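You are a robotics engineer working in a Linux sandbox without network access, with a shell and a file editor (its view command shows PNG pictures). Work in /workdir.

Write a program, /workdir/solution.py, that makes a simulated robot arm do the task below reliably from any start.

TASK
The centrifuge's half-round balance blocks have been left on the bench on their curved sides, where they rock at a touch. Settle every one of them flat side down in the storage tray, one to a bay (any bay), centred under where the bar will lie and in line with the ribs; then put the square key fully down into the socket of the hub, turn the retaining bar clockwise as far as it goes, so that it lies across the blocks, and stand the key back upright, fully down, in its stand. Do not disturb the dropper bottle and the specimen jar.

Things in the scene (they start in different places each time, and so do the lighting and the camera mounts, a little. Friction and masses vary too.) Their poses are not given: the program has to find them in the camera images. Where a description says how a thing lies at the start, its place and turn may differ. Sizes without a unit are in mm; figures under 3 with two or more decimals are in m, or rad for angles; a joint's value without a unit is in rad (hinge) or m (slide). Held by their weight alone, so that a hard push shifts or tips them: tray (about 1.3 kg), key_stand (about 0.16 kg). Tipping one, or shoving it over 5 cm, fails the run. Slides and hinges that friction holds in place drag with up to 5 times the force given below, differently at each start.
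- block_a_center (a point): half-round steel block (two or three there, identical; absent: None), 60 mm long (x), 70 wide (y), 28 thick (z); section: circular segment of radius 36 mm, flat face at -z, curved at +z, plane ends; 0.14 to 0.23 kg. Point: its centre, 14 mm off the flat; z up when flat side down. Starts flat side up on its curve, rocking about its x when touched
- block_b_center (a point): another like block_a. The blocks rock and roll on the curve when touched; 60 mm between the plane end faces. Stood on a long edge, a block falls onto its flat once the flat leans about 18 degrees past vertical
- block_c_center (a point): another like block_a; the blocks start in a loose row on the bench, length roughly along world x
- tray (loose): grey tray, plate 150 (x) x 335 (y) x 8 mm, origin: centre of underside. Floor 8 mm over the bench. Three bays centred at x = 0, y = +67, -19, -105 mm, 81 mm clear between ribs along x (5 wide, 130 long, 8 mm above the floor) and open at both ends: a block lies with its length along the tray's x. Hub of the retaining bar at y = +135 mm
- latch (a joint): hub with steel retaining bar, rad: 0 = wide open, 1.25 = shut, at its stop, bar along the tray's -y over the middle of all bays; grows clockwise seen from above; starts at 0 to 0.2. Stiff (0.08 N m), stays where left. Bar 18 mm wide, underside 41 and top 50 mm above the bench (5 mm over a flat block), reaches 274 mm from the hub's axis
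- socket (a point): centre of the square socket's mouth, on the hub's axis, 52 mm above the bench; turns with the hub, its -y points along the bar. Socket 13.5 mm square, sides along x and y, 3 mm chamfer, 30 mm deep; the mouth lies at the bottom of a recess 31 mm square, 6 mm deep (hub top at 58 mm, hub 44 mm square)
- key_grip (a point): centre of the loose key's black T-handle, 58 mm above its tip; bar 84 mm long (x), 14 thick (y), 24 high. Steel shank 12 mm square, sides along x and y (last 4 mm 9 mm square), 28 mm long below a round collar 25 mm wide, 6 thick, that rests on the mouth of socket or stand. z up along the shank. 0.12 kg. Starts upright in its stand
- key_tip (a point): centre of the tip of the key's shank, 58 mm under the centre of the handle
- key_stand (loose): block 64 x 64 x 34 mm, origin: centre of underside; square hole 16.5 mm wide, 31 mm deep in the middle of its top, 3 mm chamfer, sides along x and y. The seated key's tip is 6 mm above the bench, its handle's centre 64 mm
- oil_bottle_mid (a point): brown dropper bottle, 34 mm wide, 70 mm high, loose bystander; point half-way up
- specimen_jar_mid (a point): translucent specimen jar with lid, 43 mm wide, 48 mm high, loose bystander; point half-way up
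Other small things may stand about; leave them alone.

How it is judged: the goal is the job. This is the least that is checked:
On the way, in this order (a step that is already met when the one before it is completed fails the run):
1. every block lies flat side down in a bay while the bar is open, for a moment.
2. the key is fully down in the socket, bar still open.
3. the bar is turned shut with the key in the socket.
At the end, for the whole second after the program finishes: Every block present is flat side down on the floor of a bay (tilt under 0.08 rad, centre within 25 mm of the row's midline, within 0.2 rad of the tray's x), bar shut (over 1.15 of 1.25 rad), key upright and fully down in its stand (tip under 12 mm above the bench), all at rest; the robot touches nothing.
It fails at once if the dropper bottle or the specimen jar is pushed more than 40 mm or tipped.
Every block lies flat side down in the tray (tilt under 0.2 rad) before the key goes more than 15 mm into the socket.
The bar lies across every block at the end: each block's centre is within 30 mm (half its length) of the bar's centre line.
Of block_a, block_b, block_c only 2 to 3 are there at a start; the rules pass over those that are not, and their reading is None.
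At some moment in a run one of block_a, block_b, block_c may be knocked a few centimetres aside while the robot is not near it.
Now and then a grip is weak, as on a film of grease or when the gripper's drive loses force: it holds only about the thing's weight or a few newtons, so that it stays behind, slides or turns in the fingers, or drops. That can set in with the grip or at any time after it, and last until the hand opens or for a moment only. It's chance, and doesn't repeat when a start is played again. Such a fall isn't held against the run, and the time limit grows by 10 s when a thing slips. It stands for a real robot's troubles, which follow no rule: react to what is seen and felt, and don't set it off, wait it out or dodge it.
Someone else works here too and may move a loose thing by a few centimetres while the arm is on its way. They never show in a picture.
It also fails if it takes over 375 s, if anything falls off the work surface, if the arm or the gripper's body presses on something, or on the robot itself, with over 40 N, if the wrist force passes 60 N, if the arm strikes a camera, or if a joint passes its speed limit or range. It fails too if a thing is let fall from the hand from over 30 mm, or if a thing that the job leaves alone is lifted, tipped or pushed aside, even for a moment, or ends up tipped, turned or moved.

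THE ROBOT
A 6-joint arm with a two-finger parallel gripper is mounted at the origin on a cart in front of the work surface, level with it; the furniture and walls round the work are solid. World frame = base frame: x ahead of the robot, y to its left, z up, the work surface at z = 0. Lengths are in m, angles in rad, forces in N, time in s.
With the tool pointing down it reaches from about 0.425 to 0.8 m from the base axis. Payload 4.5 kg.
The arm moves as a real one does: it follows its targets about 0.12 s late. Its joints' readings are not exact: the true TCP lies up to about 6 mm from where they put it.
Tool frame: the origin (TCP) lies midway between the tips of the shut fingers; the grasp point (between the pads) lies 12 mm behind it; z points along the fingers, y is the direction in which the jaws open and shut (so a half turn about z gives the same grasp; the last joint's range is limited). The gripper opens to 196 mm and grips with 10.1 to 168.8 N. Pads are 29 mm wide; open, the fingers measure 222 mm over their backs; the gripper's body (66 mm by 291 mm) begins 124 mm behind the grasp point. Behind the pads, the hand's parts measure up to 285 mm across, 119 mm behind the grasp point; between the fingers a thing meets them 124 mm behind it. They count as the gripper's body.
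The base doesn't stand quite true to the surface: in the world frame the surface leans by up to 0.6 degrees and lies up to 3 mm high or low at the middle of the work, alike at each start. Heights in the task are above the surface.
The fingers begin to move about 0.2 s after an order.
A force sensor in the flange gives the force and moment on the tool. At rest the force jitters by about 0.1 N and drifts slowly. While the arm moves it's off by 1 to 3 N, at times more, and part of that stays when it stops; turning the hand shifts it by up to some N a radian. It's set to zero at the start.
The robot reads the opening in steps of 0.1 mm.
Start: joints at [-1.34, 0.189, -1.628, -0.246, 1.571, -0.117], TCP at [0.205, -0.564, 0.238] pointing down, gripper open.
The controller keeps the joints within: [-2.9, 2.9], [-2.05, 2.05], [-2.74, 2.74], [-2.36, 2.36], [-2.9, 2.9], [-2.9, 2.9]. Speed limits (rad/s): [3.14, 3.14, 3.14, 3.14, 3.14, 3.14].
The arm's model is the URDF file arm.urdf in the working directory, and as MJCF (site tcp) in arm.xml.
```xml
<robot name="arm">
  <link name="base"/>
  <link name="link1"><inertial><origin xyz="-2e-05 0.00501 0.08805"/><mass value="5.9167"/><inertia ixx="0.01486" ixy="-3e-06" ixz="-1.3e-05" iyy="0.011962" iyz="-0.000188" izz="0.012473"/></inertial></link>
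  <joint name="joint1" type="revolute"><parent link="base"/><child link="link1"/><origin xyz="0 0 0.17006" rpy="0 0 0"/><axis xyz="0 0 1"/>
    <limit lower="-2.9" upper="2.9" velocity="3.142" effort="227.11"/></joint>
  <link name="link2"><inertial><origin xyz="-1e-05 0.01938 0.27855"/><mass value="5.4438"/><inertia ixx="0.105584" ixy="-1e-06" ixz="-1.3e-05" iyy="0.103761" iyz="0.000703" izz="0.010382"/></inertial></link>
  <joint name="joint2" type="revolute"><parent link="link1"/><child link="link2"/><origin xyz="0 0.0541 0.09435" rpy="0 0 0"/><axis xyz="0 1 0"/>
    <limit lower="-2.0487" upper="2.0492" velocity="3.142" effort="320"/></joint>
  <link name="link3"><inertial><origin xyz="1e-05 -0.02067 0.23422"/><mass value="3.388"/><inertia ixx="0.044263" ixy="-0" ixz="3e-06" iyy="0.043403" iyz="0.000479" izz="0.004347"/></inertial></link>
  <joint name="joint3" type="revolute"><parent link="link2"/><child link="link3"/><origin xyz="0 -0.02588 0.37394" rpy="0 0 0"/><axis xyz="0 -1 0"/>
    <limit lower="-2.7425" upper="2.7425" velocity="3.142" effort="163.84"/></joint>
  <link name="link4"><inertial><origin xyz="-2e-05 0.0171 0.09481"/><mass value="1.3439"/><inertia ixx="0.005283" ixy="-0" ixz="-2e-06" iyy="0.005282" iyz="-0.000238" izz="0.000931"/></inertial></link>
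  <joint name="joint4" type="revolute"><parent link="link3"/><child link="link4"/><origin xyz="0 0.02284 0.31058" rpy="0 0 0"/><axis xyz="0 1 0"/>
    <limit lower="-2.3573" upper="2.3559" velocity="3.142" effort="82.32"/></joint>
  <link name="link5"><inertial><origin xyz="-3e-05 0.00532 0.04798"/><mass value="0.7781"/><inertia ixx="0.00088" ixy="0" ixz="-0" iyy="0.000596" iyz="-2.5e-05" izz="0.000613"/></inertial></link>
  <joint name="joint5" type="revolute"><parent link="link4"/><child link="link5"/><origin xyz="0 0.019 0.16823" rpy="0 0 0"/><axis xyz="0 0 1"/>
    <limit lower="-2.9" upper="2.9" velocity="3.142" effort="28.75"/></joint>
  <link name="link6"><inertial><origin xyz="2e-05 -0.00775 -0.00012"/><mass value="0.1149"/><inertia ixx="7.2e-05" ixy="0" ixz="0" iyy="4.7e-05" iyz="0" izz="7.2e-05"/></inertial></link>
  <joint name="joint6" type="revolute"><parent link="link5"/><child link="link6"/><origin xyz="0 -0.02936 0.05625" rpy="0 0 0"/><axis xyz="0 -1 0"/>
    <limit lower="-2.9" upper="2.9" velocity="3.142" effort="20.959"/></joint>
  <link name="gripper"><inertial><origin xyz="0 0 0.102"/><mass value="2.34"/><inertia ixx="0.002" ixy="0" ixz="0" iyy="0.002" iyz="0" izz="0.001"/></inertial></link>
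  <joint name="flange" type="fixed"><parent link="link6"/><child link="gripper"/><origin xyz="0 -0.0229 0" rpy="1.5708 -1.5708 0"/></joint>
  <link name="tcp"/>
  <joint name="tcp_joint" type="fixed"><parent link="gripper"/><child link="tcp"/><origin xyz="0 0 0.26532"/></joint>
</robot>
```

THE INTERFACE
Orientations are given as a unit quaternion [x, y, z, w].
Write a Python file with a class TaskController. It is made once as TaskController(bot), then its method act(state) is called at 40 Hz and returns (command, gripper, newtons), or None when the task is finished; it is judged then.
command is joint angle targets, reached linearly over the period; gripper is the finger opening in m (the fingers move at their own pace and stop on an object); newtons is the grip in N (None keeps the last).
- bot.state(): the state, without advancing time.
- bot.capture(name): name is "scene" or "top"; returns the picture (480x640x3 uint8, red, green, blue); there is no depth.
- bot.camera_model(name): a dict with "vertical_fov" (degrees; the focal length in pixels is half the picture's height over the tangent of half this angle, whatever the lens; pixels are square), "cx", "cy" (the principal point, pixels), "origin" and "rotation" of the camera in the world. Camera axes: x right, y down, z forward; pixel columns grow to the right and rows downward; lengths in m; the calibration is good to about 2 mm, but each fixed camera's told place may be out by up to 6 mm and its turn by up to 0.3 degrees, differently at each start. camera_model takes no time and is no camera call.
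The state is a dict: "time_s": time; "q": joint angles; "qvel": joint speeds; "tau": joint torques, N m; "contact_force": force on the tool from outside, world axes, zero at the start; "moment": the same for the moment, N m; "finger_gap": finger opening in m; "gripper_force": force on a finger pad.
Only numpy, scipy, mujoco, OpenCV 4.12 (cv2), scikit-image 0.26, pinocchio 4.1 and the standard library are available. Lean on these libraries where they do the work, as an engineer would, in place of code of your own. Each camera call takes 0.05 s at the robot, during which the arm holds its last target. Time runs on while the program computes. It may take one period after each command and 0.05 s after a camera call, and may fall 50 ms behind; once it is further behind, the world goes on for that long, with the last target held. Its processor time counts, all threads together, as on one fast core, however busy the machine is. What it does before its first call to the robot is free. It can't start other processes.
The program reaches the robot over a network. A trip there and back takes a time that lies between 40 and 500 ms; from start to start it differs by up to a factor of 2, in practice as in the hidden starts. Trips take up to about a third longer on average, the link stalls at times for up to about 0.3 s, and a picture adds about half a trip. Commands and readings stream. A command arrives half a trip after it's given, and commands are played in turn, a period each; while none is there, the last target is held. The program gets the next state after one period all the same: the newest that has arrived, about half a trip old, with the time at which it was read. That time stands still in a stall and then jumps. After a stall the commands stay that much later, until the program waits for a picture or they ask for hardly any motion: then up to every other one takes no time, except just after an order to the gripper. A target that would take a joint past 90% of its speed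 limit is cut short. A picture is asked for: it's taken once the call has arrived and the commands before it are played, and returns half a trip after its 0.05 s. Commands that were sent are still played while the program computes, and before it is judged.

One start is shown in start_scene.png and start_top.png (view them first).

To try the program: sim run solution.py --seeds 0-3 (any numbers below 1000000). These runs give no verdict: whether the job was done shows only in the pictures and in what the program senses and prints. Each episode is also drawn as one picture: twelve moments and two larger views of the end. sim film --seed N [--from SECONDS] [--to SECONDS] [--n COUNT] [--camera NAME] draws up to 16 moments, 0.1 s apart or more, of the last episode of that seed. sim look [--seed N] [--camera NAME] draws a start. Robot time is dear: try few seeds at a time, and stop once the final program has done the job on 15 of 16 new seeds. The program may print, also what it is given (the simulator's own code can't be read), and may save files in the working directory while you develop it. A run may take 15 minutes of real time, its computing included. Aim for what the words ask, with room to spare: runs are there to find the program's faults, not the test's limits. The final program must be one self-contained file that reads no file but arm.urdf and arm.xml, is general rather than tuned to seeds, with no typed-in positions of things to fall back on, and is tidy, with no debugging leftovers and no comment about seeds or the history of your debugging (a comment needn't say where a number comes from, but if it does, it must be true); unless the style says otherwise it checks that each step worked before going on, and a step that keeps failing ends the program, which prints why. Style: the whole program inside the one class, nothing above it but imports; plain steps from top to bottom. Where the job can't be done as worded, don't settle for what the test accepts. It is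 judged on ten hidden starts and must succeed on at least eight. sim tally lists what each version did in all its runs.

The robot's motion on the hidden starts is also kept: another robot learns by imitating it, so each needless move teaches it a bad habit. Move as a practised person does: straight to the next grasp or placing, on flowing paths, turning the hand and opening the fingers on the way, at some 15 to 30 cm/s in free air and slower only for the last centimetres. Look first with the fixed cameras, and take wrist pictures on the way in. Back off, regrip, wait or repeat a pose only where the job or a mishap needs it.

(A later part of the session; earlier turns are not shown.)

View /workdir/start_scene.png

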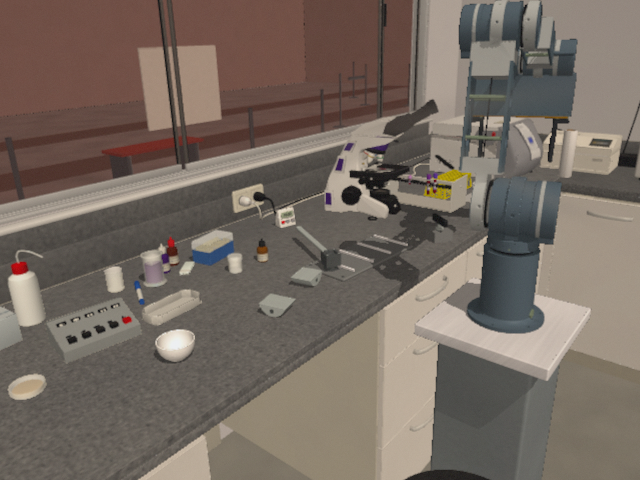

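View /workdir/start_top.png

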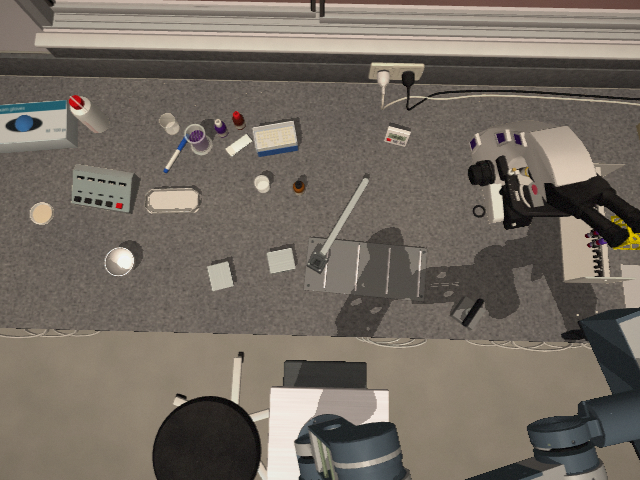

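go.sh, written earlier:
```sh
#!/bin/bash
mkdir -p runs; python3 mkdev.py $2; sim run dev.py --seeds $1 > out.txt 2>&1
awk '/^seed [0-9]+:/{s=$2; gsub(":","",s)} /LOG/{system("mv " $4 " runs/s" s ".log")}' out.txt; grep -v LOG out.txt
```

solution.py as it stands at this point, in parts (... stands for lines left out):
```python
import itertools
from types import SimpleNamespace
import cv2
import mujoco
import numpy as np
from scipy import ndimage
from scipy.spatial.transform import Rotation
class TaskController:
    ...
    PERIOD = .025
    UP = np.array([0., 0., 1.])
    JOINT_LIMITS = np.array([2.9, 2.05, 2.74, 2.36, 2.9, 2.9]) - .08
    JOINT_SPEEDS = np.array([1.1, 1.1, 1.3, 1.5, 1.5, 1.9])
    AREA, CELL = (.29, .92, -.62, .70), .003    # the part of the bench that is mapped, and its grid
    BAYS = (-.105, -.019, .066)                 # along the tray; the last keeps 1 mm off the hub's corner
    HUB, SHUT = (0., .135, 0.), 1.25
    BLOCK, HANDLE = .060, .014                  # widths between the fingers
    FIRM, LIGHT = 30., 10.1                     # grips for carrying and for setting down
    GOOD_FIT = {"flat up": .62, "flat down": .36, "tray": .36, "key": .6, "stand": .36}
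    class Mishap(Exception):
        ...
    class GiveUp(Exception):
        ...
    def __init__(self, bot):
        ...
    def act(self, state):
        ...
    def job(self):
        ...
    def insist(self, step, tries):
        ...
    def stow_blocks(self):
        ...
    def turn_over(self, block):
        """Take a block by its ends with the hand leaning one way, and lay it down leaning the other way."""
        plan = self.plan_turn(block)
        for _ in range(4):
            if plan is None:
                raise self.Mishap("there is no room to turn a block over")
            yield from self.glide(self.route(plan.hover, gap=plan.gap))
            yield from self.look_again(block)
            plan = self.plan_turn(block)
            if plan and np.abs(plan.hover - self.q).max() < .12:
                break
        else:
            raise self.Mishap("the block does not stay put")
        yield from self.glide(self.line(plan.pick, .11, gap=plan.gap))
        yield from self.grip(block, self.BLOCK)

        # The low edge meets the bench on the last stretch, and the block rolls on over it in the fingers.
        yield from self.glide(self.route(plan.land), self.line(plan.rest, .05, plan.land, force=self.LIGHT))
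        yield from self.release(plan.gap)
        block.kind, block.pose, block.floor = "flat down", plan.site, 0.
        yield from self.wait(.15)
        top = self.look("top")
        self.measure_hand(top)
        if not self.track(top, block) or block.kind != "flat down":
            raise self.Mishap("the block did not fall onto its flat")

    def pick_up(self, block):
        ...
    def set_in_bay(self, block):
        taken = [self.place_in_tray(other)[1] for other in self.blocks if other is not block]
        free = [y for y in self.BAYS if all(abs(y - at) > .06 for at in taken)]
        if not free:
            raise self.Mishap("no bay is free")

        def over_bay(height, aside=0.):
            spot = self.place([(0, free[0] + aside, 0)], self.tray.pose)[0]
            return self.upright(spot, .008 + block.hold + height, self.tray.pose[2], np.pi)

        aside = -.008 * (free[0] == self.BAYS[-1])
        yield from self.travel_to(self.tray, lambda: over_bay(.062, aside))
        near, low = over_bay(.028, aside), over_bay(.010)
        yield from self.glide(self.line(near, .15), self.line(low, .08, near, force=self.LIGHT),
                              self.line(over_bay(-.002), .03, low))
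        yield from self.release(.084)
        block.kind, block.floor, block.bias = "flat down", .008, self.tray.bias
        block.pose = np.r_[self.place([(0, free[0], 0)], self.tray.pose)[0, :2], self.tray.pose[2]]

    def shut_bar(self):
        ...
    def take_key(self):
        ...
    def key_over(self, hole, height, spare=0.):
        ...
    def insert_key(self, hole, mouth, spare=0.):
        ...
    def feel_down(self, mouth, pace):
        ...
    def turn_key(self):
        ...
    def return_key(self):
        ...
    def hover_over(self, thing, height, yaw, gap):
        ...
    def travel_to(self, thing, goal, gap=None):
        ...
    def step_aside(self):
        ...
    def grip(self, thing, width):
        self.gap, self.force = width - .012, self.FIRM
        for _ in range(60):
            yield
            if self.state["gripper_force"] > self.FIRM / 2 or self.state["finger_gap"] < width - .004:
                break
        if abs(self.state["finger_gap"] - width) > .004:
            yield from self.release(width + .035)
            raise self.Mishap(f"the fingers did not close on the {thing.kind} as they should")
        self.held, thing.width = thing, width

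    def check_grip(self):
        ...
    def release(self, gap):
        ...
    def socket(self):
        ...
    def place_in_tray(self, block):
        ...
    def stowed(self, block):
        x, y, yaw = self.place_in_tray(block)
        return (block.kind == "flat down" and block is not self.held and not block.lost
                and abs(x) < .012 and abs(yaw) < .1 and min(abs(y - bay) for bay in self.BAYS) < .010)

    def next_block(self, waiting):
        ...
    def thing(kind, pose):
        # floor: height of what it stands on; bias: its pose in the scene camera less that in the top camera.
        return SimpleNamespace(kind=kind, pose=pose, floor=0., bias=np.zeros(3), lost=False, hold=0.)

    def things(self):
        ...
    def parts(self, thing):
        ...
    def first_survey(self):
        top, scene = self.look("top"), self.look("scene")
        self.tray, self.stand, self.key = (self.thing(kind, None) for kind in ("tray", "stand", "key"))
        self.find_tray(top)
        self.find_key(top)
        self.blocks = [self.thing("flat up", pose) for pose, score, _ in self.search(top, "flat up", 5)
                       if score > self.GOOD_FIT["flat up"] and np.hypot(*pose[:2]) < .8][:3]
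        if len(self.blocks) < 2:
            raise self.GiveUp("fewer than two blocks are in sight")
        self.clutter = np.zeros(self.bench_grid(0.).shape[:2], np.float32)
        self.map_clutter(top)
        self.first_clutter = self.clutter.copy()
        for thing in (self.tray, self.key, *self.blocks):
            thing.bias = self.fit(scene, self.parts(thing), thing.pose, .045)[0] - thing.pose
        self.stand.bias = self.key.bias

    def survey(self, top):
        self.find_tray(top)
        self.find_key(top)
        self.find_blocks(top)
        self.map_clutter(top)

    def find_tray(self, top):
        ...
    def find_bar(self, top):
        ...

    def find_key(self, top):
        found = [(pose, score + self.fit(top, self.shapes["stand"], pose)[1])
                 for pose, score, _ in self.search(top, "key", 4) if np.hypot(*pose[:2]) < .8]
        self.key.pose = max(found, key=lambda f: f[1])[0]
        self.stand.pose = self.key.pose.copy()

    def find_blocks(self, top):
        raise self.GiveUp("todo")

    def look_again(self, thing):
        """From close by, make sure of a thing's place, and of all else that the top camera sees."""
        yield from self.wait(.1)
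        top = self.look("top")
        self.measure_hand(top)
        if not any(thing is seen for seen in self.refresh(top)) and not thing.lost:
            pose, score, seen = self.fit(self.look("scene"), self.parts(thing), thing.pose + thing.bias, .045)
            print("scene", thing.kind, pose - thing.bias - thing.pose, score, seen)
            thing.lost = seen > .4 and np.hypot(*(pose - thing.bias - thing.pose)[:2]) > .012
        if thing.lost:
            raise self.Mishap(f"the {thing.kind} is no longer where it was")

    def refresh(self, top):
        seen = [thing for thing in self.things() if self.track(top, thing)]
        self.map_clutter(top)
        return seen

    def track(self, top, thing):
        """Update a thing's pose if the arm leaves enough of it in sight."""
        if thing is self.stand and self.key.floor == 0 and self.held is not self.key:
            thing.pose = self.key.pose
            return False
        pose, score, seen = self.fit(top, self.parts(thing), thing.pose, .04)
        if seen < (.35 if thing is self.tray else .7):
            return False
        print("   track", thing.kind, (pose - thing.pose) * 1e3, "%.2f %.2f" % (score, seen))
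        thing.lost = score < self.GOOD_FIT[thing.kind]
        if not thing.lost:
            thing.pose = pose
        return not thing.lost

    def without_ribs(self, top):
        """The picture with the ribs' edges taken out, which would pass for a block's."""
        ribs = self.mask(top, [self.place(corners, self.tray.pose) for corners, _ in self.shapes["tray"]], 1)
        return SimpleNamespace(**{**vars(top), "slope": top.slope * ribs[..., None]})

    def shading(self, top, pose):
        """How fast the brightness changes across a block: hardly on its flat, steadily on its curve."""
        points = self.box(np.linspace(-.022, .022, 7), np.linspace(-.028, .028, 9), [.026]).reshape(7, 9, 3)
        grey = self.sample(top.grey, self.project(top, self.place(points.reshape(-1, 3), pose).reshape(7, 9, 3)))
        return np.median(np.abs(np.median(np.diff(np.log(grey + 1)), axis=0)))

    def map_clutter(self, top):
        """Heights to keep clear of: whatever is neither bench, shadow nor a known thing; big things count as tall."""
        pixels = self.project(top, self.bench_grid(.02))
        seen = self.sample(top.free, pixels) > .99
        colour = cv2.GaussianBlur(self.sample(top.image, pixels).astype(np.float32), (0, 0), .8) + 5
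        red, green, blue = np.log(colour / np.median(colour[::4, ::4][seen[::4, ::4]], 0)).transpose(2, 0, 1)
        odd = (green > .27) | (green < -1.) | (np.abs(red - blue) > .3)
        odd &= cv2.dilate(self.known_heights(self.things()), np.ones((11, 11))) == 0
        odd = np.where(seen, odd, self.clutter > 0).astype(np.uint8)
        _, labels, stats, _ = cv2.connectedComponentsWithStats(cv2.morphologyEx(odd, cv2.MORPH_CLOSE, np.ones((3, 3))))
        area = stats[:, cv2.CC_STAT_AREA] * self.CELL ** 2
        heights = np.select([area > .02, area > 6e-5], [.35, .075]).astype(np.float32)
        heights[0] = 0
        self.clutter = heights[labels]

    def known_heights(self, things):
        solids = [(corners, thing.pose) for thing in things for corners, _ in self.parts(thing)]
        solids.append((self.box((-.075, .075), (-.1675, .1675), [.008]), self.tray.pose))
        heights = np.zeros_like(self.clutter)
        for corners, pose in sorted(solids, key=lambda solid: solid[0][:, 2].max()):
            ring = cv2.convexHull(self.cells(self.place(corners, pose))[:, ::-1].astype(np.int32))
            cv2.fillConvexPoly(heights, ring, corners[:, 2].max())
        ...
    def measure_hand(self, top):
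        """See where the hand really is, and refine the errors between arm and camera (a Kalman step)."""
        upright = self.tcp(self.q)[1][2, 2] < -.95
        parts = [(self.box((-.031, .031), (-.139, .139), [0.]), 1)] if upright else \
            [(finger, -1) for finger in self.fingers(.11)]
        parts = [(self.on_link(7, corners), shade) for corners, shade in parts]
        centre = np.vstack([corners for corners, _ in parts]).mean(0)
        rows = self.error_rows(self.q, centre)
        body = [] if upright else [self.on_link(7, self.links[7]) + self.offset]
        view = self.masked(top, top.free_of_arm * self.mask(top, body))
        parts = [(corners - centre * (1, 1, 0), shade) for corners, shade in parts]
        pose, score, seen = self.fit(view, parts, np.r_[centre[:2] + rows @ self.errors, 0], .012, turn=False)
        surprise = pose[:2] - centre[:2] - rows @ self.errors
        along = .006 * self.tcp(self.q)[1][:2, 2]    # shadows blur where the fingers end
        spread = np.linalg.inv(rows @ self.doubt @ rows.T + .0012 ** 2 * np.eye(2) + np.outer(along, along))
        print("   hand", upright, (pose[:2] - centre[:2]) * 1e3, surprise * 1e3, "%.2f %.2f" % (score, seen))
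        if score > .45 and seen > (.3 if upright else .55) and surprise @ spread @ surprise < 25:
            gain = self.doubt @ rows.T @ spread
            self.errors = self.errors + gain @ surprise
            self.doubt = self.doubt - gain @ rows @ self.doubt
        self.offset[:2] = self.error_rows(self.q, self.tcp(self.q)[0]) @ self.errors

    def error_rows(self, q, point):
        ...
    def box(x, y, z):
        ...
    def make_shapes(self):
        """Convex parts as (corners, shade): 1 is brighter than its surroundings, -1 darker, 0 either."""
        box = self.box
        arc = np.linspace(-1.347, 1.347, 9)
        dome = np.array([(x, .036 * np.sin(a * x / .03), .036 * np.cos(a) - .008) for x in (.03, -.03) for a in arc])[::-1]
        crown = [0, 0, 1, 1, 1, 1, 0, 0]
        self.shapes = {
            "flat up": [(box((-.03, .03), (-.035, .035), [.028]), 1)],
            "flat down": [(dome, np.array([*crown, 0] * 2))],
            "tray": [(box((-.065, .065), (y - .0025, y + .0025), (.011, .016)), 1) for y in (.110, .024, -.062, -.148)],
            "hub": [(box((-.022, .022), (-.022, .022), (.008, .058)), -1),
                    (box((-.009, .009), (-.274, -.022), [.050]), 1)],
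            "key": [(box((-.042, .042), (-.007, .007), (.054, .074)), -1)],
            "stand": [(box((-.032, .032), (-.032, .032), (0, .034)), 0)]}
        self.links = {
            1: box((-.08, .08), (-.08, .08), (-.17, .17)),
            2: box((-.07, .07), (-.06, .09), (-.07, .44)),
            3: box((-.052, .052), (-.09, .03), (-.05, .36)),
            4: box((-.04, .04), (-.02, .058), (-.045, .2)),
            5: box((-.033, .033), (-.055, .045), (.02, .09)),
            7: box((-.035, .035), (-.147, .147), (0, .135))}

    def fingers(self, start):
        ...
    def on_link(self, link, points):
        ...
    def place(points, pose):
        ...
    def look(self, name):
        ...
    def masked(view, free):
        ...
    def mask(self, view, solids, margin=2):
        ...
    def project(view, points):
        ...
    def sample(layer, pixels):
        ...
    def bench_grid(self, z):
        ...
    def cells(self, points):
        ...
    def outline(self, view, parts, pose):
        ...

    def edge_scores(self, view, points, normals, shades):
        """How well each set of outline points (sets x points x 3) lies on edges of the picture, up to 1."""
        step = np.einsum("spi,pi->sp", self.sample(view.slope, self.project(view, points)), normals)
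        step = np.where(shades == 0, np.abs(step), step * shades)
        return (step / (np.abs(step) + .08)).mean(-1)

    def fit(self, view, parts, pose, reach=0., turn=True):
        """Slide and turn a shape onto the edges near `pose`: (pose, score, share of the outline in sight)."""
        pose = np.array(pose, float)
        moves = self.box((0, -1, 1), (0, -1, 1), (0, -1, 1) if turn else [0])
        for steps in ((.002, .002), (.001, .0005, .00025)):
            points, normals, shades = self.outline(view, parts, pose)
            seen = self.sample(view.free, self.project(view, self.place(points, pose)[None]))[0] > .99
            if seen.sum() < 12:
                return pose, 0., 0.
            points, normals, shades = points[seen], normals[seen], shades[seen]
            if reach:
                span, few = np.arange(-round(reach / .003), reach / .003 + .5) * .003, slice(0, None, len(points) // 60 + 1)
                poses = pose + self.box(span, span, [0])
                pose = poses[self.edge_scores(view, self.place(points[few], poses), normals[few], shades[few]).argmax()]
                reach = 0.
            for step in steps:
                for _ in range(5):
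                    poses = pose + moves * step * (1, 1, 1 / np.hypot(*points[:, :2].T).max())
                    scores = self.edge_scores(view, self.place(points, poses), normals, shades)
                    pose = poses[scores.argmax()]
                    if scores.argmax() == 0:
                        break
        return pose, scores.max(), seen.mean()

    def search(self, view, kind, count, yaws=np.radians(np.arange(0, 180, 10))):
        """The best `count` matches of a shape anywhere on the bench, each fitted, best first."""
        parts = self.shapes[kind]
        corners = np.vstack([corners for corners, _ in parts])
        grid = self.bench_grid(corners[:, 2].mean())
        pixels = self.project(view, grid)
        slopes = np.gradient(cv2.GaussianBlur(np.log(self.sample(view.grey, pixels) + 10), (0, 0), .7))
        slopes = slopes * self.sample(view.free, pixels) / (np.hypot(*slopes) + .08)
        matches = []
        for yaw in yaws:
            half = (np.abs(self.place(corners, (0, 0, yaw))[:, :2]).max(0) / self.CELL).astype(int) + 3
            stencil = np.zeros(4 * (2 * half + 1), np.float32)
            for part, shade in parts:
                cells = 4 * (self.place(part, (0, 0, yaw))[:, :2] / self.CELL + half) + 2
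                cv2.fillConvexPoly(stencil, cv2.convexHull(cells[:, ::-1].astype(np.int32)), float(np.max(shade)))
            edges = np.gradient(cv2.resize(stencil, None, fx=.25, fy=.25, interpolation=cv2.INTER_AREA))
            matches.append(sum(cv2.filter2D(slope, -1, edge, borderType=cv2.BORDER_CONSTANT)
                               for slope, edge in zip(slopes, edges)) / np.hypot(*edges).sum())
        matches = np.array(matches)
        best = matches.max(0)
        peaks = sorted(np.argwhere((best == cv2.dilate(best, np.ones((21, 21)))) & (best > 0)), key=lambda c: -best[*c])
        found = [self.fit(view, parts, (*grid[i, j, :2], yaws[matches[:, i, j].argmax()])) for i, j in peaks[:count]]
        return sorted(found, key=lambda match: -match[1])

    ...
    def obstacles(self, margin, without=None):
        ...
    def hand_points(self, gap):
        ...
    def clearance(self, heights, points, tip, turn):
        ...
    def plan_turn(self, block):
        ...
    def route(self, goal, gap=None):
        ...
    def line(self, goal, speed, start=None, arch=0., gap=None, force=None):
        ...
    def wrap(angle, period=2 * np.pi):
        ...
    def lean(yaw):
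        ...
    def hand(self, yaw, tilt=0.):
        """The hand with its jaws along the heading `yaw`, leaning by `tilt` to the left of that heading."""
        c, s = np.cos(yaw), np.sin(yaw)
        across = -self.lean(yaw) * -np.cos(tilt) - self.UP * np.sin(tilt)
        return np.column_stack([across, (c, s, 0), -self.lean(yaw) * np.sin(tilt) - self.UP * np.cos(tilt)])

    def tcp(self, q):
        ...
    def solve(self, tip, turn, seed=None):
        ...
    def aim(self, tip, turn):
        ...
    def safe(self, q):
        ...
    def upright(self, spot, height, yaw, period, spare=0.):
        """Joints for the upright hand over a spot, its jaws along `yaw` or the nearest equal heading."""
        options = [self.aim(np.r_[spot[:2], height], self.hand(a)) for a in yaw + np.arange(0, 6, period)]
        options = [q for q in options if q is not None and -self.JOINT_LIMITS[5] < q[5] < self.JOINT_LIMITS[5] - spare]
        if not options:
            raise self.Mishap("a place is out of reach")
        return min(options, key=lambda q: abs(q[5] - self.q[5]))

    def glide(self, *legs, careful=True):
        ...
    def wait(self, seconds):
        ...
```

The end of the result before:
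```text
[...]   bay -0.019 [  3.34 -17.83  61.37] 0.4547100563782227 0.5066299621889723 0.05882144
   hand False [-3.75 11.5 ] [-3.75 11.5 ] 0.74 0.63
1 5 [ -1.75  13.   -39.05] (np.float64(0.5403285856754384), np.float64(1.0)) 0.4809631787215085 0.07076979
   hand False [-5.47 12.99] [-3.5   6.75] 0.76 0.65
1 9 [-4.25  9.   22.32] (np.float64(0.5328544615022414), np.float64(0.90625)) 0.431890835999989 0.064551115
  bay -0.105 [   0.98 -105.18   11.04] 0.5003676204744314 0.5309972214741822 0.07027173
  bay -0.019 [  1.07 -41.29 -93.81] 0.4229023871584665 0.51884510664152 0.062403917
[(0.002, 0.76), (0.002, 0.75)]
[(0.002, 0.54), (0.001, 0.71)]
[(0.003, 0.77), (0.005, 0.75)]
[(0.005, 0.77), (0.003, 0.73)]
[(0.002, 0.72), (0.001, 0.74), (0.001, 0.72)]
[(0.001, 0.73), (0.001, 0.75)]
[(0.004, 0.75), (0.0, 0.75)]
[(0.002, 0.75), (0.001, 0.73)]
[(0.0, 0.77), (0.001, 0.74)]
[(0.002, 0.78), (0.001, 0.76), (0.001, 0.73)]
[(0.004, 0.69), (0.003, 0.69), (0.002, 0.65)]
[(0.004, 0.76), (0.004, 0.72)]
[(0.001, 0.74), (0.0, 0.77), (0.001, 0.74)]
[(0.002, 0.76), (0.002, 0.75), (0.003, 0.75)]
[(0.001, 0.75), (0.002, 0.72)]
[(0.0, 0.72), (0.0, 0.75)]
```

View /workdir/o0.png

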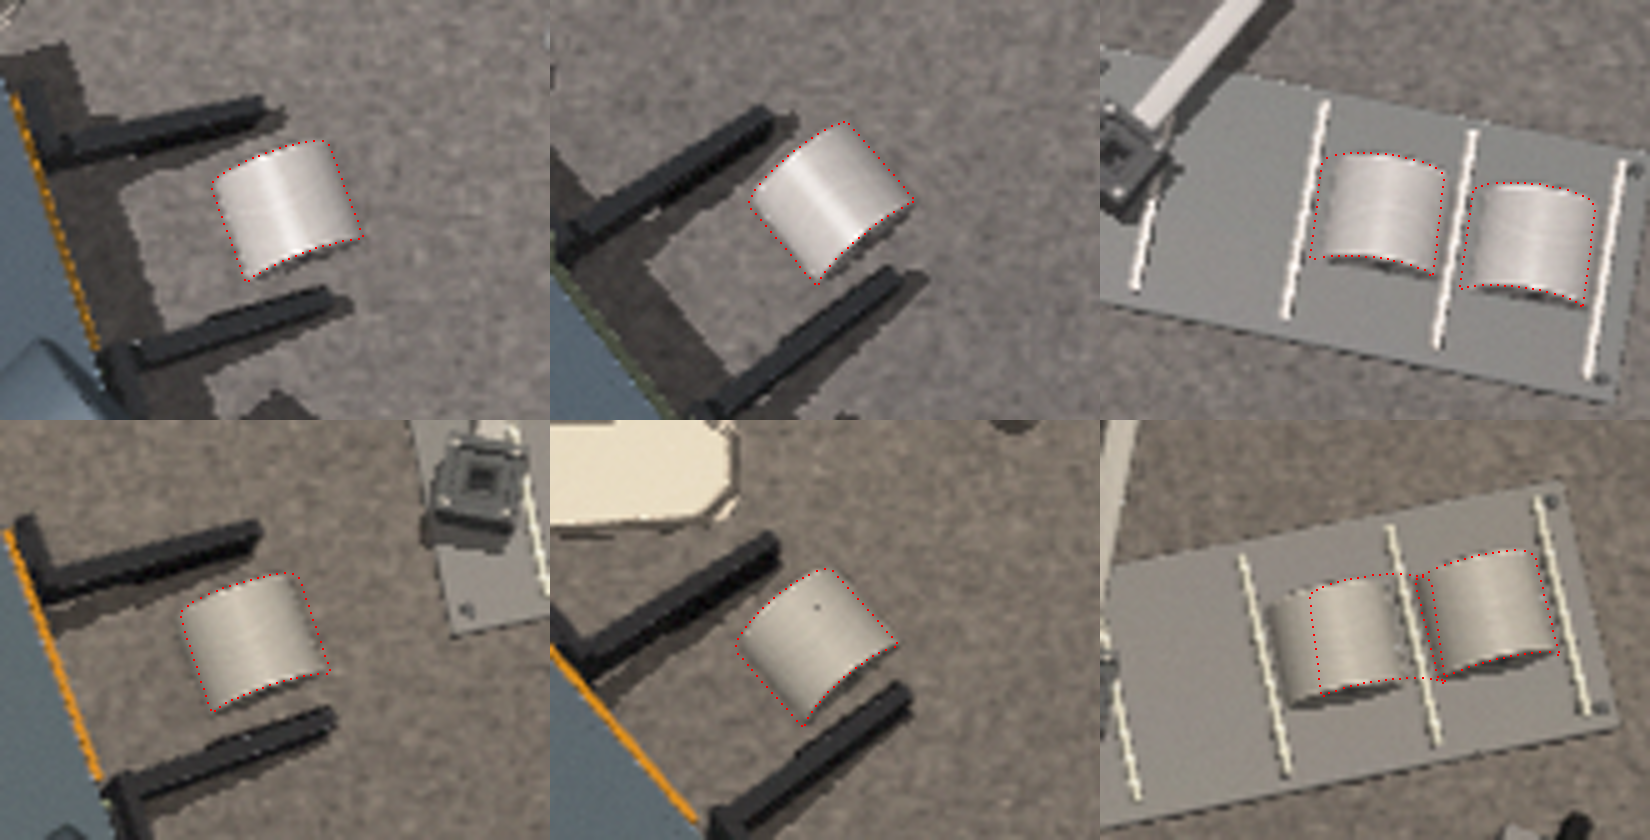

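```bash
cd /workdir; python3 - <<'E'
s=open('solution.py').read()
def rep(a,b):
    global s
    assert a in s,a
    s=s.replace(a,b,1)
def between(a,b,new):
    global s
    i=s.index(a); j=s.index(b,i); s=s[:i]+new+s[j:]
between("    def find_blocks","    def look_again",'''    def find_blocks(self, top):
        found = []
        for kind in ("flat up", "flat down"):
            for pose, _, _ in self.search(top, kind, 6, allowed=self.first_clutter == 0):
                block = self.thing(kind, pose)
                if self.track(top, block) and block.kind == kind and np.hypot(*pose[:2]) < .8:
                    found.append(block)
        blocks = [self.held] if self.held in self.blocks else []
        others = [self.socket(), self.stand.pose]
        for block in sorted(found, key=lambda b: -b.score):
            if len(blocks) < len(self.blocks) and all(np.hypot(*(block.pose - at)[:2]) > .05 for at in others):
                block.bias = min(self.blocks, key=lambda b: np.hypot(*(b.pose - block.pose)[:2])).bias
                blocks.append(block)
                others.append(block.pose)
        if len(blocks) < len(self.blocks):
            raise self.Mishap("a block is not in sight")
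        self.blocks = blocks

''')
rep('''        self.find_blocks(top)
''','''        if self.tray.bar > self.SHUT - .35:
            self.find_blocks(top)
''')
between("    def track(","    def shading",'''    def track(self, top, thing):
        """Update a thing's pose if the arm leaves enough of it in sight; False if not, or if it is gone."""
        if thing is self.stand and self.key.floor == 0 and self.held is not self.key:
            thing.pose = self.key.pose
            return False
        if thing.kind.startswith("flat"):
            pose, score, seen = self.fit_block(top, thing)
        else:
            pose, score, seen = self.fit(top, self.parts(thing), thing.pose, (.04, .04))
        if seen < (.35 if thing is self.tray else .7):
            return False
        print("   track", thing.kind, (pose - thing.pose) * 1e3, "%.2f %.2f" % (score, seen))
        thing.score, thing.lost = score, score < self.GOOD_FIT[thing.kind]
        if not thing.lost:
            thing.pose = pose
        return not thing.lost

    def fit_block(self, top, block):
        """Like `fit`, but minding the ribs and which way up the block is."""
        x, y, _ = self.place_in_tray(block)
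        block.floor = .008 * np.isfinite(y)
        start, reach, view = block.pose, (.04, .04), top
        if block.floor and block.kind == "flat down":
            # The ribs' edges would pass for the block's. If those beside it are uncovered, it is between them.
            ribs = [self.place(corners, self.tray.pose) for corners, _ in self.shapes["tray"]]
            view = SimpleNamespace(**{**vars(top), "slope": top.slope * self.mask(top, ribs, 1)[..., None]})
            bay = min(self.BAYS, key=lambda at: abs(at - y))
            beside = [self.fit(top, [(self.box((x - .025, x + .025), (at - .0025, at + .0025), (.011, .016)), 1)],
                               self.tray.pose, steps=0) for at in self.RIBS[1:] if abs(at - bay) < .05]
            print("   ribs", np.array([rib[1:] for rib in beside]).ravel())
            if min(seen for _, _, seen in beside) < .7:
                return block.pose, 0., 0.
            block.between_ribs = min(score for _, score, _ in beside) > .25
            if block.between_ribs:
                start, reach = np.r_[self.place([(x, bay, 0)], self.tray.pose)[0, :2], self.tray.pose[2]], (.04, 0)
        pose, score, seen = self.fit(view, self.parts(block), start, reach)
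        print("   shading %.3f" % self.shading(top, pose))
        if seen > .7 and (self.shading(top, pose) > .02) != (block.kind == "flat down"):
            score = 0.
        return pose, score, seen

''')
rep('''    HUB, SHUT''','''    RIBS = (.110, .024, -.062, -.148)
    HUB, SHUT''')
rep("for y in (.110, .024, -.062, -.148)]","for y in self.RIBS]")
rep("lost=False, hold=0.)","lost=False, between_ribs=False, hold=0.)")
rep("def fit(self, view, parts, pose, reach=0., turn=True):","def fit(self, view, parts, pose, reach=None, turn=True, steps=5):")
rep("for steps in ((.002, .002), (.001, .0005, .00025)):","for sizes in ((.002, .002), (.001, .0005, .00025)):")
between("            if reach:\n","        return pose, scores.max()",'''            if reach:
                few = slice(0, None, len(points) // 60 + 1)
                spans = [np.arange(-round(r / .003), r / .003 + .5) * .003 for r in reach]
                poses = pose + self.place(self.box(*spans, [0]), (0, 0, pose[2]))
                pose = poses[self.edge_scores(view, self.place(points[few], poses), normals[few], shades[few]).argmax()]
                reach = None
            if not steps:
                return pose, self.edge_scores(view, self.place(points, pose)[None], normals, shades)[0], seen.mean()
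            for size in sizes:
                for _ in range(steps):
                    poses = pose + moves * size * (1, 1, 1 / np.hypot(*points[:, :2].T).max())
                    scores = self.edge_scores(view, self.place(points, poses), normals, shades)
                    pose = poses[scores.argmax()]
                    if scores.argmax() == 0:
                        break
''')
s=s.replace("thing.pose, .045)","thing.pose, (.045, .045))").replace("thing.bias, .045)","thing.bias, (.045, .045))").replace("0], .012, turn=False","0], (.015, .015), turn=False")
rep("yaws=np.radians(np.arange(0, 180, 10))):","yaws=np.radians(np.arange(0, 180, 10)), allowed=1):")
rep("best = matches.max(0)","best = matches.max(0) * allowed")
rep('''and abs(x) < .012 and abs(yaw) < .1 and min(abs(y - bay) for bay in self.BAYS) < .010)''','''and block.between_ribs and abs(x) < .012 and abs(yaw) < .14 and np.isfinite(y))''')
rep('''block.kind, block.floor, block.bias = "flat down", .008, self.tray.bias''','''block.kind, block.floor, block.between_ribs = "flat down", .008, True''')
rep('''if not self.track(top, block) or block.kind != "flat down":''','''if not self.track(top, block):''')
rep("        self.held, thing.width = thing, width\n","        self.held, thing.width, thing.grasp = thing, width, self.q\n")
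rep('''        options = [self.aim(np.r_[spot[:2], height], self.hand(a)) for a in yaw + np.arange(0, 6, period)]
''','''        aside = 0.
        if self.held:    # how far off centre it was gripped, by what is now known of the errors
            tip, turn = self.tcp(self.held.grasp)
            aside = (self.held.pose[:2] - tip[:2] - self.error_rows(self.held.grasp, tip) @ self.errors) @ turn[:2, 0]
        turns = [self.hand(angle) for angle in yaw + np.arange(0, 6, period)]
        options = [self.aim(np.r_[spot[:2], height] - aside * turn[:, 0], turn) for turn in turns]
''')
rep('''if not any(thing is seen for seen in self.refresh(top)) and not thing.lost:''','''if not any(thing is seen for seen in self.refresh(top)) and not thing.lost and thing.kind != "flat down":''')
rep("self.held in self.blocks else","self.held and self.held is not self.key else")
rep("across = -self.lean(yaw) * -np.cos(tilt) - self.UP","across = self.lean(yaw) * np.cos(tilt) - self.UP")
open('solution.py','w').write(s)
E
./go.sh 2,3 | grep -vE "route|track (tray|key|flat up)|shading 0.00"
```

```text
seed 2: ran (104.89 s, 3.23 s of it while the program computed)
  peaks (forces smoothed over 0.04 s; joint_speed as a share of its limit): {'wrist_N': 29.71, 'joint_speed': 0.6}; upsets: ['tray was moved 19 mm at 14.2 s', 'block_c knocked at 55.1 s']
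  printed:
    0.0 p2 plan [55. 63.] 0.1 [0.5245 0.156  0.3491] [0.5245 0.156  0.3211] 0.7231693171480313 2.161372425343753
    0.0 p2 plan [55. 63.] 0.1 [0.5245 0.156  0.3491] [0.5245 0.156  0.3211] 0.7231693171480313 2.161372425343753
    4.9 p3    hand False [6.25 5.75] [6.25 5.75] 0.77 0.63
    4.9 p3 plan [55. 63.] 0.1 [0.5243 0.1563 0.3491] [0.5243 0.1563 0.3267] 0.7082651301536353 2.1624074221009604
    10.2 p4    hand False [5.217  5.7498] [-1.  1.] 0.66 0.64
    10.2 p4    shading 0.105
    10.2 p4    track flat down [ 3.0951 -2.293  16.7363] 0.68 0.95
    15.2 p5    hand True [8.1149 2.7593] [ 2.5  -0.75] 0.73 0.50
    17.2 p6    hand True [7.9575 1.574 ] [ 0.25 -1.25] 0.74 0.50
    19.6 p6 plan [55. 63.] 0.1 [0.5338 0.325  0.6981] [0.5338 0.325  2.9671] 1.870509387885873 1.941114041806461
    19.6 p6 plan [55. 63.] 0.1 [0.5338 0.325  0.6981] [0.5338 0.325  2.9671] 1.870509387885873 1.941114041806461
    23.5 p7    hand False [5.8289 5.4962] [-0.25  1.75] 0.78 0.54
    23.5 p7    ribs [0.6445 1.     0.6353 1.    ]
    23.5 p7    shading 0.088
    23.5 p7    track flat down [ 6.9162 -3.499  34.1014] 0.50 1.00
    23.5 p7 plan [55. 63.] 0.1 [0.5035 0.285  0.3491] [0.5335 0.325  2.9726] 1.8604941747694337 2.41438151276303
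    29.3 p8    hand False [3.3887 6.15  ] [-2.25  2.25] 0.58 0.67
    29.3 p8    shading 0.112
    29.3 p8    track flat down [ 1.0691  1.7761 39.0513] 0.71 0.97
    34.9 p9    hand True [7.7871 3.5303] [0.25 1.  ] 0.75 0.46
    34.9 p9    ribs [0. 0. 0. 0.]
    38.7 p10    hand True [7.6871 0.9938] [ 0.5 -1. ] 0.75 0.67
    38.7 p10    ribs [0.6447 0.5    0.6468 1.    ]
    38.7 p10    ribs [0.6242 1.     0.     0.    ]
    38.7 p11 scene key [-0.0018 -0.0002 -0.0059] 0.7908714451939747 0.75
    43.0 p12    hand True [5.7651 2.6432] [-1.25 -0.5 ] 0.73 0.71
    43.0 p12    ribs [0.     0.     0.5479 1.    ]
    43.0 p12    ribs [0. 0. 0. 0.]
    43.0 p13 scene tray [ 0.0049 -0.0005 -0.0229] 0.2672596909894986 0.966789667896679
    46.3 p13 depth 0.0030341090238998475 [-0.0004  0.0001 -0.0122]
    49.0 p13 depth 0.0024929969890014753 [ 0.0055 -0.0011 -0.0095]
    51.4 p13 depth -0.0014738132130600462 [-0.0071  0.0011 -0.0065]
    54.4 p13 depth -0.001693883162110263 [ 0.0004  0.007  -0.006 ]
    57.7 p13 depth -0.0018276279617540497 [-0.0016 -0.0068 -0.0067]
    60.9 p13 depth -0.0020812722453565774 [ 0.0049  0.005  -0.0062]
    64.0 p13 depth -0.0022510306960145526 [-0.0052 -0.0048 -0.0063]
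    66.7 p13 depth -0.004011506989558142 [-0.0046  0.0045 -0.0047]
    71.0 p13 depth 0.0007499706190153971 [ 0.0047 -0.0049 -0.0101]
    71.0 p13 shut_bar: the key does not go in
    73.9 p14    shading 0.080
    73.9 p14    shading 0.085
    73.9 p14    shading 0.053
    73.9 p14    shading 0.040
    73.9 p14    shading 0.041
    73.9 p14    ribs [0.6248 1.     0.6209 1.    ]
    73.9 p14    shading 0.073
    73.9 p14    track flat down [   -4.2263    -7.089  -3204.7665] 0.49 1.00
    73.9 p14    ribs [0.6207 1.     0.6341 1.    ]
    73.9 p14    shading 0.090
    73.9 p14    track flat down [   -3.9276    -9.9649 -3204.7665] 0.47 1.00
    73.9 p14    shading 0.016
    73.9 p14    track flat down [-5.552   3.8474 -5.5181] 0.00 1.00
    73.9 p14    shading 0.044
    73.9 p14    track flat down [0. 0. 0.] 0.56 1.00
    73.9 p14    shading 0.120
    73.9 p14    track flat down [0. 0. 0.] 0.51 1.00
    73.9 p14    shading 0.010
    73.9 p14    track flat down [0. 0. 0.] 0.00 1.00
    77.5 p15    hand True [5.6395 2.4236] [-0.5  -0.25] 0.74 0.71
    77.5 p15    track stand [ 17.7238 -43.531   49.7184] 0.35 1.00
    77.5 p15    ribs [0.642  1.     0.6186 1.    ]
    77.5 p15    shading 0.070
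    77.5 p15    track flat down [ 0.0972 -0.1971  2.9859] 0.49 1.00
    77.5 p15    ribs [0.6158 1.     0.6269 1.    ]
    77.5 p15    shading 0.090
    77.5 p15    track flat down [ 0.6381  1.2078 19.5403] 0.51 1.00
    78.5 p16    hand True [3.9895 6.5132] [-2.5   3.75] 0.71 0.70
    78.5 p16    ribs [0.     0.     0.6175 1.    ]
    78.5 p16    ribs [0. 0. 0. 0.]
    78.5 p16 shut_bar: the stand is no longer where it was
    81.7 p17    shading 0.079
    81.7 p17    shading 0.084
    81.7 p17    shading 0.035
    81.7 p17    shading 0.044
    81.7 p17    shading 0.049
    81.7 p17    ribs [0.6249 1.     0.6192 1.    ]
    81.7 p17    shading 0.074
    81.7 p17    track flat down [   -4.2185    -7.2957 -3204.7665] 0.49 1.00
    81.7 p17    ribs [0.6234 1.     0.6382 1.    ]
    81.7 p17    shading 0.089
    81.7 p17    track flat down [   -3.9199    -9.9215 -3204.7665] 0.46 1.00
    81.7 p17    shading 0.017
    81.7 p17    track flat down [ -5.3414   3.7941 -16.5544] 0.00 1.00
    81.7 p17    shading 0.020
    81.7 p17    track flat down [ -7.917   -0.2194 165.544 ] 0.55 1.00
    81.7 p17    shading 0.039
    81.7 p17    track flat down [0. 0. 0.] 0.51 1.00
    81.7 p17    track flat down [0. 0. 0.] 0.00 1.00
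    85.4 p18    hand True [5.4605 1.9268] [ 0.  -1.5] 0.75 0.71
    85.4 p18    track stand [  8.8445 -37.3703  11.0485] 0.34 1.00
    85.4 p18    ribs [0.64  1.    0.619 1.   ]
    85.4 p18    shading 0.071
    85.4 p18    track flat down [ 0.1214 -0.0551 -1.537 ] 0.49 1.00
    85.4 p18    ribs [0.6165 1.     0.6254 1.    ]
    85.4 p18    shading 0.088
    85.4 p18    track flat down [ 0.371   1.1227 26.0537] 0.51 1.00
    86.4 p19    hand True [4.8367 5.2549] [-1.25  2.  ] 0.70 0.70
    86.4 p19    ribs [0.     0.     0.6219 1.    ]
    86.4 p19    ribs [0. 0. 0. 0.]
    86.4 p19 shut_bar: the stand is no longer where it was
    89.5 p20    shading 0.083
    89.5 p20    shading 0.084
    89.5 p20    shading 0.049
    89.5 p20    shading 0.049
    89.5 p20    shading 0.048
    89.5 p20    ribs [0.6275 1.     0.6194 1.    ]
    89.5 p20    shading 0.074
    89.5 p20    track flat down [   -4.1865    -7.1565 -3209.2893] 0.49 1.00
    89.5 p20    ribs [0.6227 1.     0.6387 1.    ]
    89.5 p20    shading 0.089
    89.5 p20    track flat down [   -3.8842   -10.0184 -3209.2893] 0.47 1.00
    89.5 p20    shading 0.016
    89.5 p20    track flat down [-5.552   4.0974  0.    ] 0.00 1.00
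    89.5 p20    shading 0.045
    89.5 p20    track flat down [-4.7033 -0.4973 33.1088] 0.57 1.00
    89.5 p20    shading 0.030
    89.5 p20    track flat down [0. 0. 0.] 0.52 1.00
    89.5 p20    track flat down [0. 0. 0.] 0.00 1.00
    93.2 p21    hand True [5.8003 2.4272] [ 0.5 -1. ] 0.74 0.71
    93.2 p21    track stand [-11.7568 -22.089  -49.7184] 0.39 0.83
    93.2 p21    ribs [0.6411 1.     0.6169 1.    ]
    93.2 p21    shading 0.072
    93.2 p21    track flat down [-0.1425  0.1116  1.9906] 0.49 1.00
    93.2 p21    ribs [0.6169 1.     0.6279 1.    ]
    93.2 p21    shading 0.090
    93.2 p21    track flat down [ 0.646   1.2524 29.5813] 0.51 1.00
    94.2 p22    hand True [5.5704 4.7947] [-0.5  1.5] 0.71 0.70
    94.2 p22    ribs [0.     0.     0.4863 1.    ]
    94.2 p22    ribs [0. 0. 0. 0.]
    94.2 p23 scene stand [-0.0161  0.0205  0.0663] 0.6111366913817253 0.75
    94.2 p23 shut_bar: the stand is no longer where it was
    97.8 p24    shading 0.080
    97.8 p24    shading 0.084
    97.8 p24    shading 0.036
    97.8 p24    shading 0.042
    97.8 p24    shading 0.046
    97.8 p24    ribs [0.6249 1.     0.6195 1.    ]
    97.8 p24    shading 0.075
    97.8 p24    track flat down [   -4.2263    -7.089  -3204.7665] 0.49 1.00
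    97.8 p24    ribs [0.6204 1.     0.6353 1.    ]
    97.8 p24    shading 0.089
    97.8 p24    track flat down [   -3.9276    -9.9649 -3204.7665] 0.47 1.00
    97.8 p24    track flat down [ -5.3414   3.5441 -16.5544] 0.00 1.00
    97.8 p24    shading 0.029
    97.8 p24    track flat down [-8.6601 -1.5186 27.5907] 0.57 1.00
    97.8 p24    shading 0.051
    97.8 p24    track flat down [0. 0. 0.] 0.51 1.00
    97.8 p24    track flat down [0. 0. 0.] 0.00 1.00
    101.5 p25    hand True [5.638  2.7136] [ 0.25 -0.75] 0.74 0.70
    101.5 p25    track stand [-10.3726 -22.1444 -44.1942] 0.37 0.71
    101.5 p25    ribs [0.6447 1.     0.6182 1.    ]
    101.5 p25    shading 0.071
    101.5 p25    track flat down [-0.4028 -0.1971 14.0221] 0.50 1.00
    101.5 p25    ribs [0.6476 1.     0.6277 1.    ]
    101.5 p25    shading 0.088
    101.5 p25    track flat down [ 0.3881  1.2078 25.0584] 0.52 1.00
    102.6 p26    hand True [5.5564 5.1123] [-0.5   1.75] 0.71 0.69
    102.6 p26    ribs [0.     0.     0.5277 1.    ]
    102.6 p26    ribs [0. 0. 0. 0.]
    102.6 p27 scene stand [-0.0096  0.0156  0.0663] 0.6203202533984138 0.7307692307692307
    102.6 p27 shut_bar: the stand is no longer where it was
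    102.6 p27 Stopped: shut_bar failed 5 times
seed 3: ran (55.19 s, 3.05 s of it while the program computed)
  peaks (forces smoothed over 0.04 s; joint_speed as a share of its limit): {'wrist_N': 28.23, 'joint_speed': 0.6}; upsets: ['tray was moved 25 mm at 3.2 s', 'block_c knocked at 34.5 s']
  printed:
    0.0 p2 plan [48. 68.] 0.1 [0.5128 0.139  0.3491] [ 0.6028  0.179  -0.0335] -1.8235719468240226 -0.8762759499777393
    0.0 p2 plan [48. 68.] 0.1 [0.5128 0.139  0.3491] [ 0.6028  0.179  -0.0335] -1.8235719468240226 -0.8762759499777393
    5.0 p3    hand False [ 1.5  -2.25] [ 1.5  -2.25] 0.76 0.51
    5.0 p3 plan [48. 68.] 0.1 [0.5125 0.139  0.3491] [ 0.6025  0.179  -0.0391] -1.8161523377366928 -0.8758210695790272
    10.3 p4    hand False [-3.25 -1.25] [-3.25 -1.25] 0.64 0.70
    10.3 p4    shading 0.105
    10.3 p4    track flat down [ 4.8712 -4.1121 39.0513] 0.51 0.97
    14.9 p5    hand True [ 4.7907 -0.3281] [7.5  0.25] 0.71 0.50
    15.8 p6    hand True [ 5.3809 -2.1933] [ 2.25 -1.5 ] 0.71 0.51
    17.9 p6 plan [55. 63.] 0.1 [0.4048 0.2463 3.4907] [0.3748 0.2863 2.8539] -0.3107507297783063 -2.451519529592333
    17.9 p6 plan [55. 63.] 0.1 [0.4048 0.2463 3.4907] [0.3748 0.2863 2.8539] -0.3107507297783063 -2.451519529592333
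    20.9 p7    hand False [ -4.2832 -13.7   ] [-2.5  -9.25] 0.68 0.39
    20.9 p7    ribs [0.5084 1.     0.5009 1.    ]
    20.9 p7    shading 0.094
    20.9 p7    track flat down [ 2.0071 -1.1793  2.8139] 0.41 1.00
    20.9 p7 plan [55. 63.] 0.1 [0.4045 0.2463 3.4907] [0.3745 0.2863 2.8595] -0.3131690858224096 -2.451605680738406
    26.0 p8    hand False [ 0.3155 -3.3262] [ 0.5  -0.25] 0.75 0.61
    26.0 p8    shading 0.097
    26.0 p8    track flat down [-2.3112 14.1214 16.7363] 0.53 1.00
    30.6 p9    hand True [3.1367 1.0667] [-0.25  2.5 ] 0.70 0.49
    30.6 p9    ribs [0.    0.    0.492 1.   ]
    34.4 p10    hand True [ 5.7211 -2.1669] [1.25 0.  ] 0.64 0.63
    34.4 p10    ribs [0.5158 1.     0.5203 1.    ]
    34.4 p10    shading 0.096
    34.4 p10    track flat down [ 0.7563  0.5817 -5.5788] 0.38 1.00
    34.4 p10    ribs [0.5135 1.     0.5048 1.    ]
    34.4 p10    shading 0.095
    34.4 p10    track flat down [-0.0288 -0.0269  9.1604] 0.41 1.00
    34.4 p11 scene key [-0.0005 -0.0002 -0.0528] 0.797453334018459 0.7727272727272727
    38.5 p12    hand True [1.6488 0.1475] [-0.5   0.75] 0.75 0.43
    38.5 p12    track stand [0.75 0.25 0.  ] 0.65 1.00
    38.5 p12    ribs [0.4909 1.     0.4932 1.    ]
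    38.5 p12    shading 0.101
    38.5 p12    track flat down [ -6.7297   4.553  -56.7677] 0.36 1.00
    38.5 p12    ribs [0.4922 1.     0.5398 1.    ]
    38.5 p12    shading 0.097
    38.5 p12    track flat down [-0.0454  0.0759 -6.4376] 0.42 1.00
    40.8 p13    hand True [ 4.3586 -2.6297] [-0.5 -0.5] 0.70 0.63
    40.8 p13    ribs [0.4971 1.     0.4845 1.    ]
    40.8 p13    shading 0.094
    40.8 p13    track flat down [-6.2403  2.8387 12.0044] 0.35 1.00
    40.8 p13    ribs [0.4819 1.     0.5287 1.    ]
    40.8 p13    shading 0.096
    40.8 p13    track flat down [ 0.204   0.0099 -3.7518] 0.42 1.00
    40.8 p14 scene stand [-0.0015 -0.0001  0.0773] 0.5040207364629478 0.6851851851851852
    45.0 p14 depth 0.02793939348635363 [-0.0001  0.     -0.0362]
    46.3 p15    hand True [ 4.2604 -2.2496] [-0.5  0. ] 0.70 0.64
    46.3 p15    ribs [0.4984 1.     0.4871 1.    ]
    46.3 p15    shading 0.097
    46.3 p15    track flat down [ -6.7403   4.5887 -60.5195] 0.36 1.00
    46.3 p15    ribs [0.4848 1.     0.5315 1.    ]
    46.3 p15    shading 0.097
    46.3 p15    track flat down [-0.0459  0.0062  5.5181] 0.42 1.00
    46.3 p16 scene key [ 0.0012 -0.003  -0.0117] 0.800670739653086 1.0
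    46.3 p16 shut_bar: a block is no longer where it was
    49.2 p17    shading 0.026
    49.2 p17    shading 0.024
    49.2 p17    shading 0.040
    49.2 p17    shading 0.191
    49.2 p17    shading 0.032
    49.2 p17    shading 0.012
    49.2 p17    track flat down [0. 0. 0.] 0.00 1.00
    49.2 p17    shading 0.022
    49.2 p17    track flat down [0. 0. 0.] 0.56 1.00
    49.2 p17    shading 0.131
    49.2 p17    track flat down [0. 0. 0.] 0.51 1.00
    49.2 p17    shading 0.178
    49.2 p17    track flat down [0. 0. 0.] 0.48 1.00
    49.2 p17    track flat down [0. 0. 0.] 0.00 1.00
    49.2 p17    track flat down [ 0.   -0.25  0.  ] 0.00 1.00
    49.2 p17 shut_bar: a block is not in sight
    50.3 p18    shading 0.021
    50.3 p18    shading 0.040
    50.3 p18    shading 0.042
    50.3 p18    shading 0.175
    50.3 p18    shading 0.035
    50.3 p18    shading 0.014
    50.3 p18    track flat down [0. 0. 0.] 0.00 1.00
    50.3 p18    shading 0.024
    50.3 p18    track flat down [0. 0. 0.] 0.57 1.00
    50.3 p18    shading 0.100
    50.3 p18    track flat down [  0.0682  -1.9831 -60.6995] 0.52 1.00
    50.3 p18    shading 0.028
    50.3 p18    track flat down [ -1.9121  30.7427 -27.5907] 0.52 1.00
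    50.3 p18    track flat down [0.     0.     5.5181] 0.00 1.00
    50.3 p18    track flat down [0. 0. 0.] 0.00 1.00
    50.3 p18 shut_bar: a block is not in sight
    51.5 p19    shading 0.023
    51.5 p19    shading 0.019
    51.5 p19    shading 0.045
    51.5 p19    shading 0.173
    51.5 p19    shading 0.030
    51.5 p19    shading 0.026
    51.5 p19    track flat down [0. 0. 0.] 0.56 1.00
    51.5 p19    track flat down [0. 0. 0.] 0.00 1.00
    51.5 p19    shading 0.022
    51.5 p19    track flat down [ -2.2466  30.9959 -22.0725] 0.52 1.00
    51.5 p19    shading 0.171
    51.5 p19    track flat down [0. 0. 0.] 0.49 1.00
    51.5 p19    track flat down [-0.25    0.      5.5181] 0.00 1.00
    51.5 p19    track flat down [0. 0. 0.] 0.00 1.00
    51.5 p19 shut_bar: a block is not in sight
    52.8 p20    shading 0.018
    52.8 p20    shading 0.020
    52.8 p20    shading 0.035
    52.8 p20    shading 0.194
    52.8 p20    shading 0.033
    52.8 p20    shading 0.026
    52.8 p20    track flat down [0. 0. 0.] 0.57 1.00
    52.8 p20    track flat down [0. 0. 0.] 0.00 1.00
    52.8 p20    shading 0.104
    52.8 p20    track flat down [  0.0682  -1.9831 -60.6995] 0.51 1.00
    52.8 p20    shading 0.129
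    52.8 p20    track flat down [0. 0. 0.] 0.51 1.00
    52.8 p20    track flat down [-0.25    0.     22.0725] 0.00 1.00
    52.8 p20    track flat down [0. 0. 0.] 0.00 1.00
    52.8 p20 shut_bar: a block is not in sight
    52.8 p20 Stopped: shut_bar failed 5 times
seed 2 drawn, picture: /workdir/pics/film_45_2.png
seed 3 drawn, picture: /workdir/pics/film_45_3.png
2 run
```

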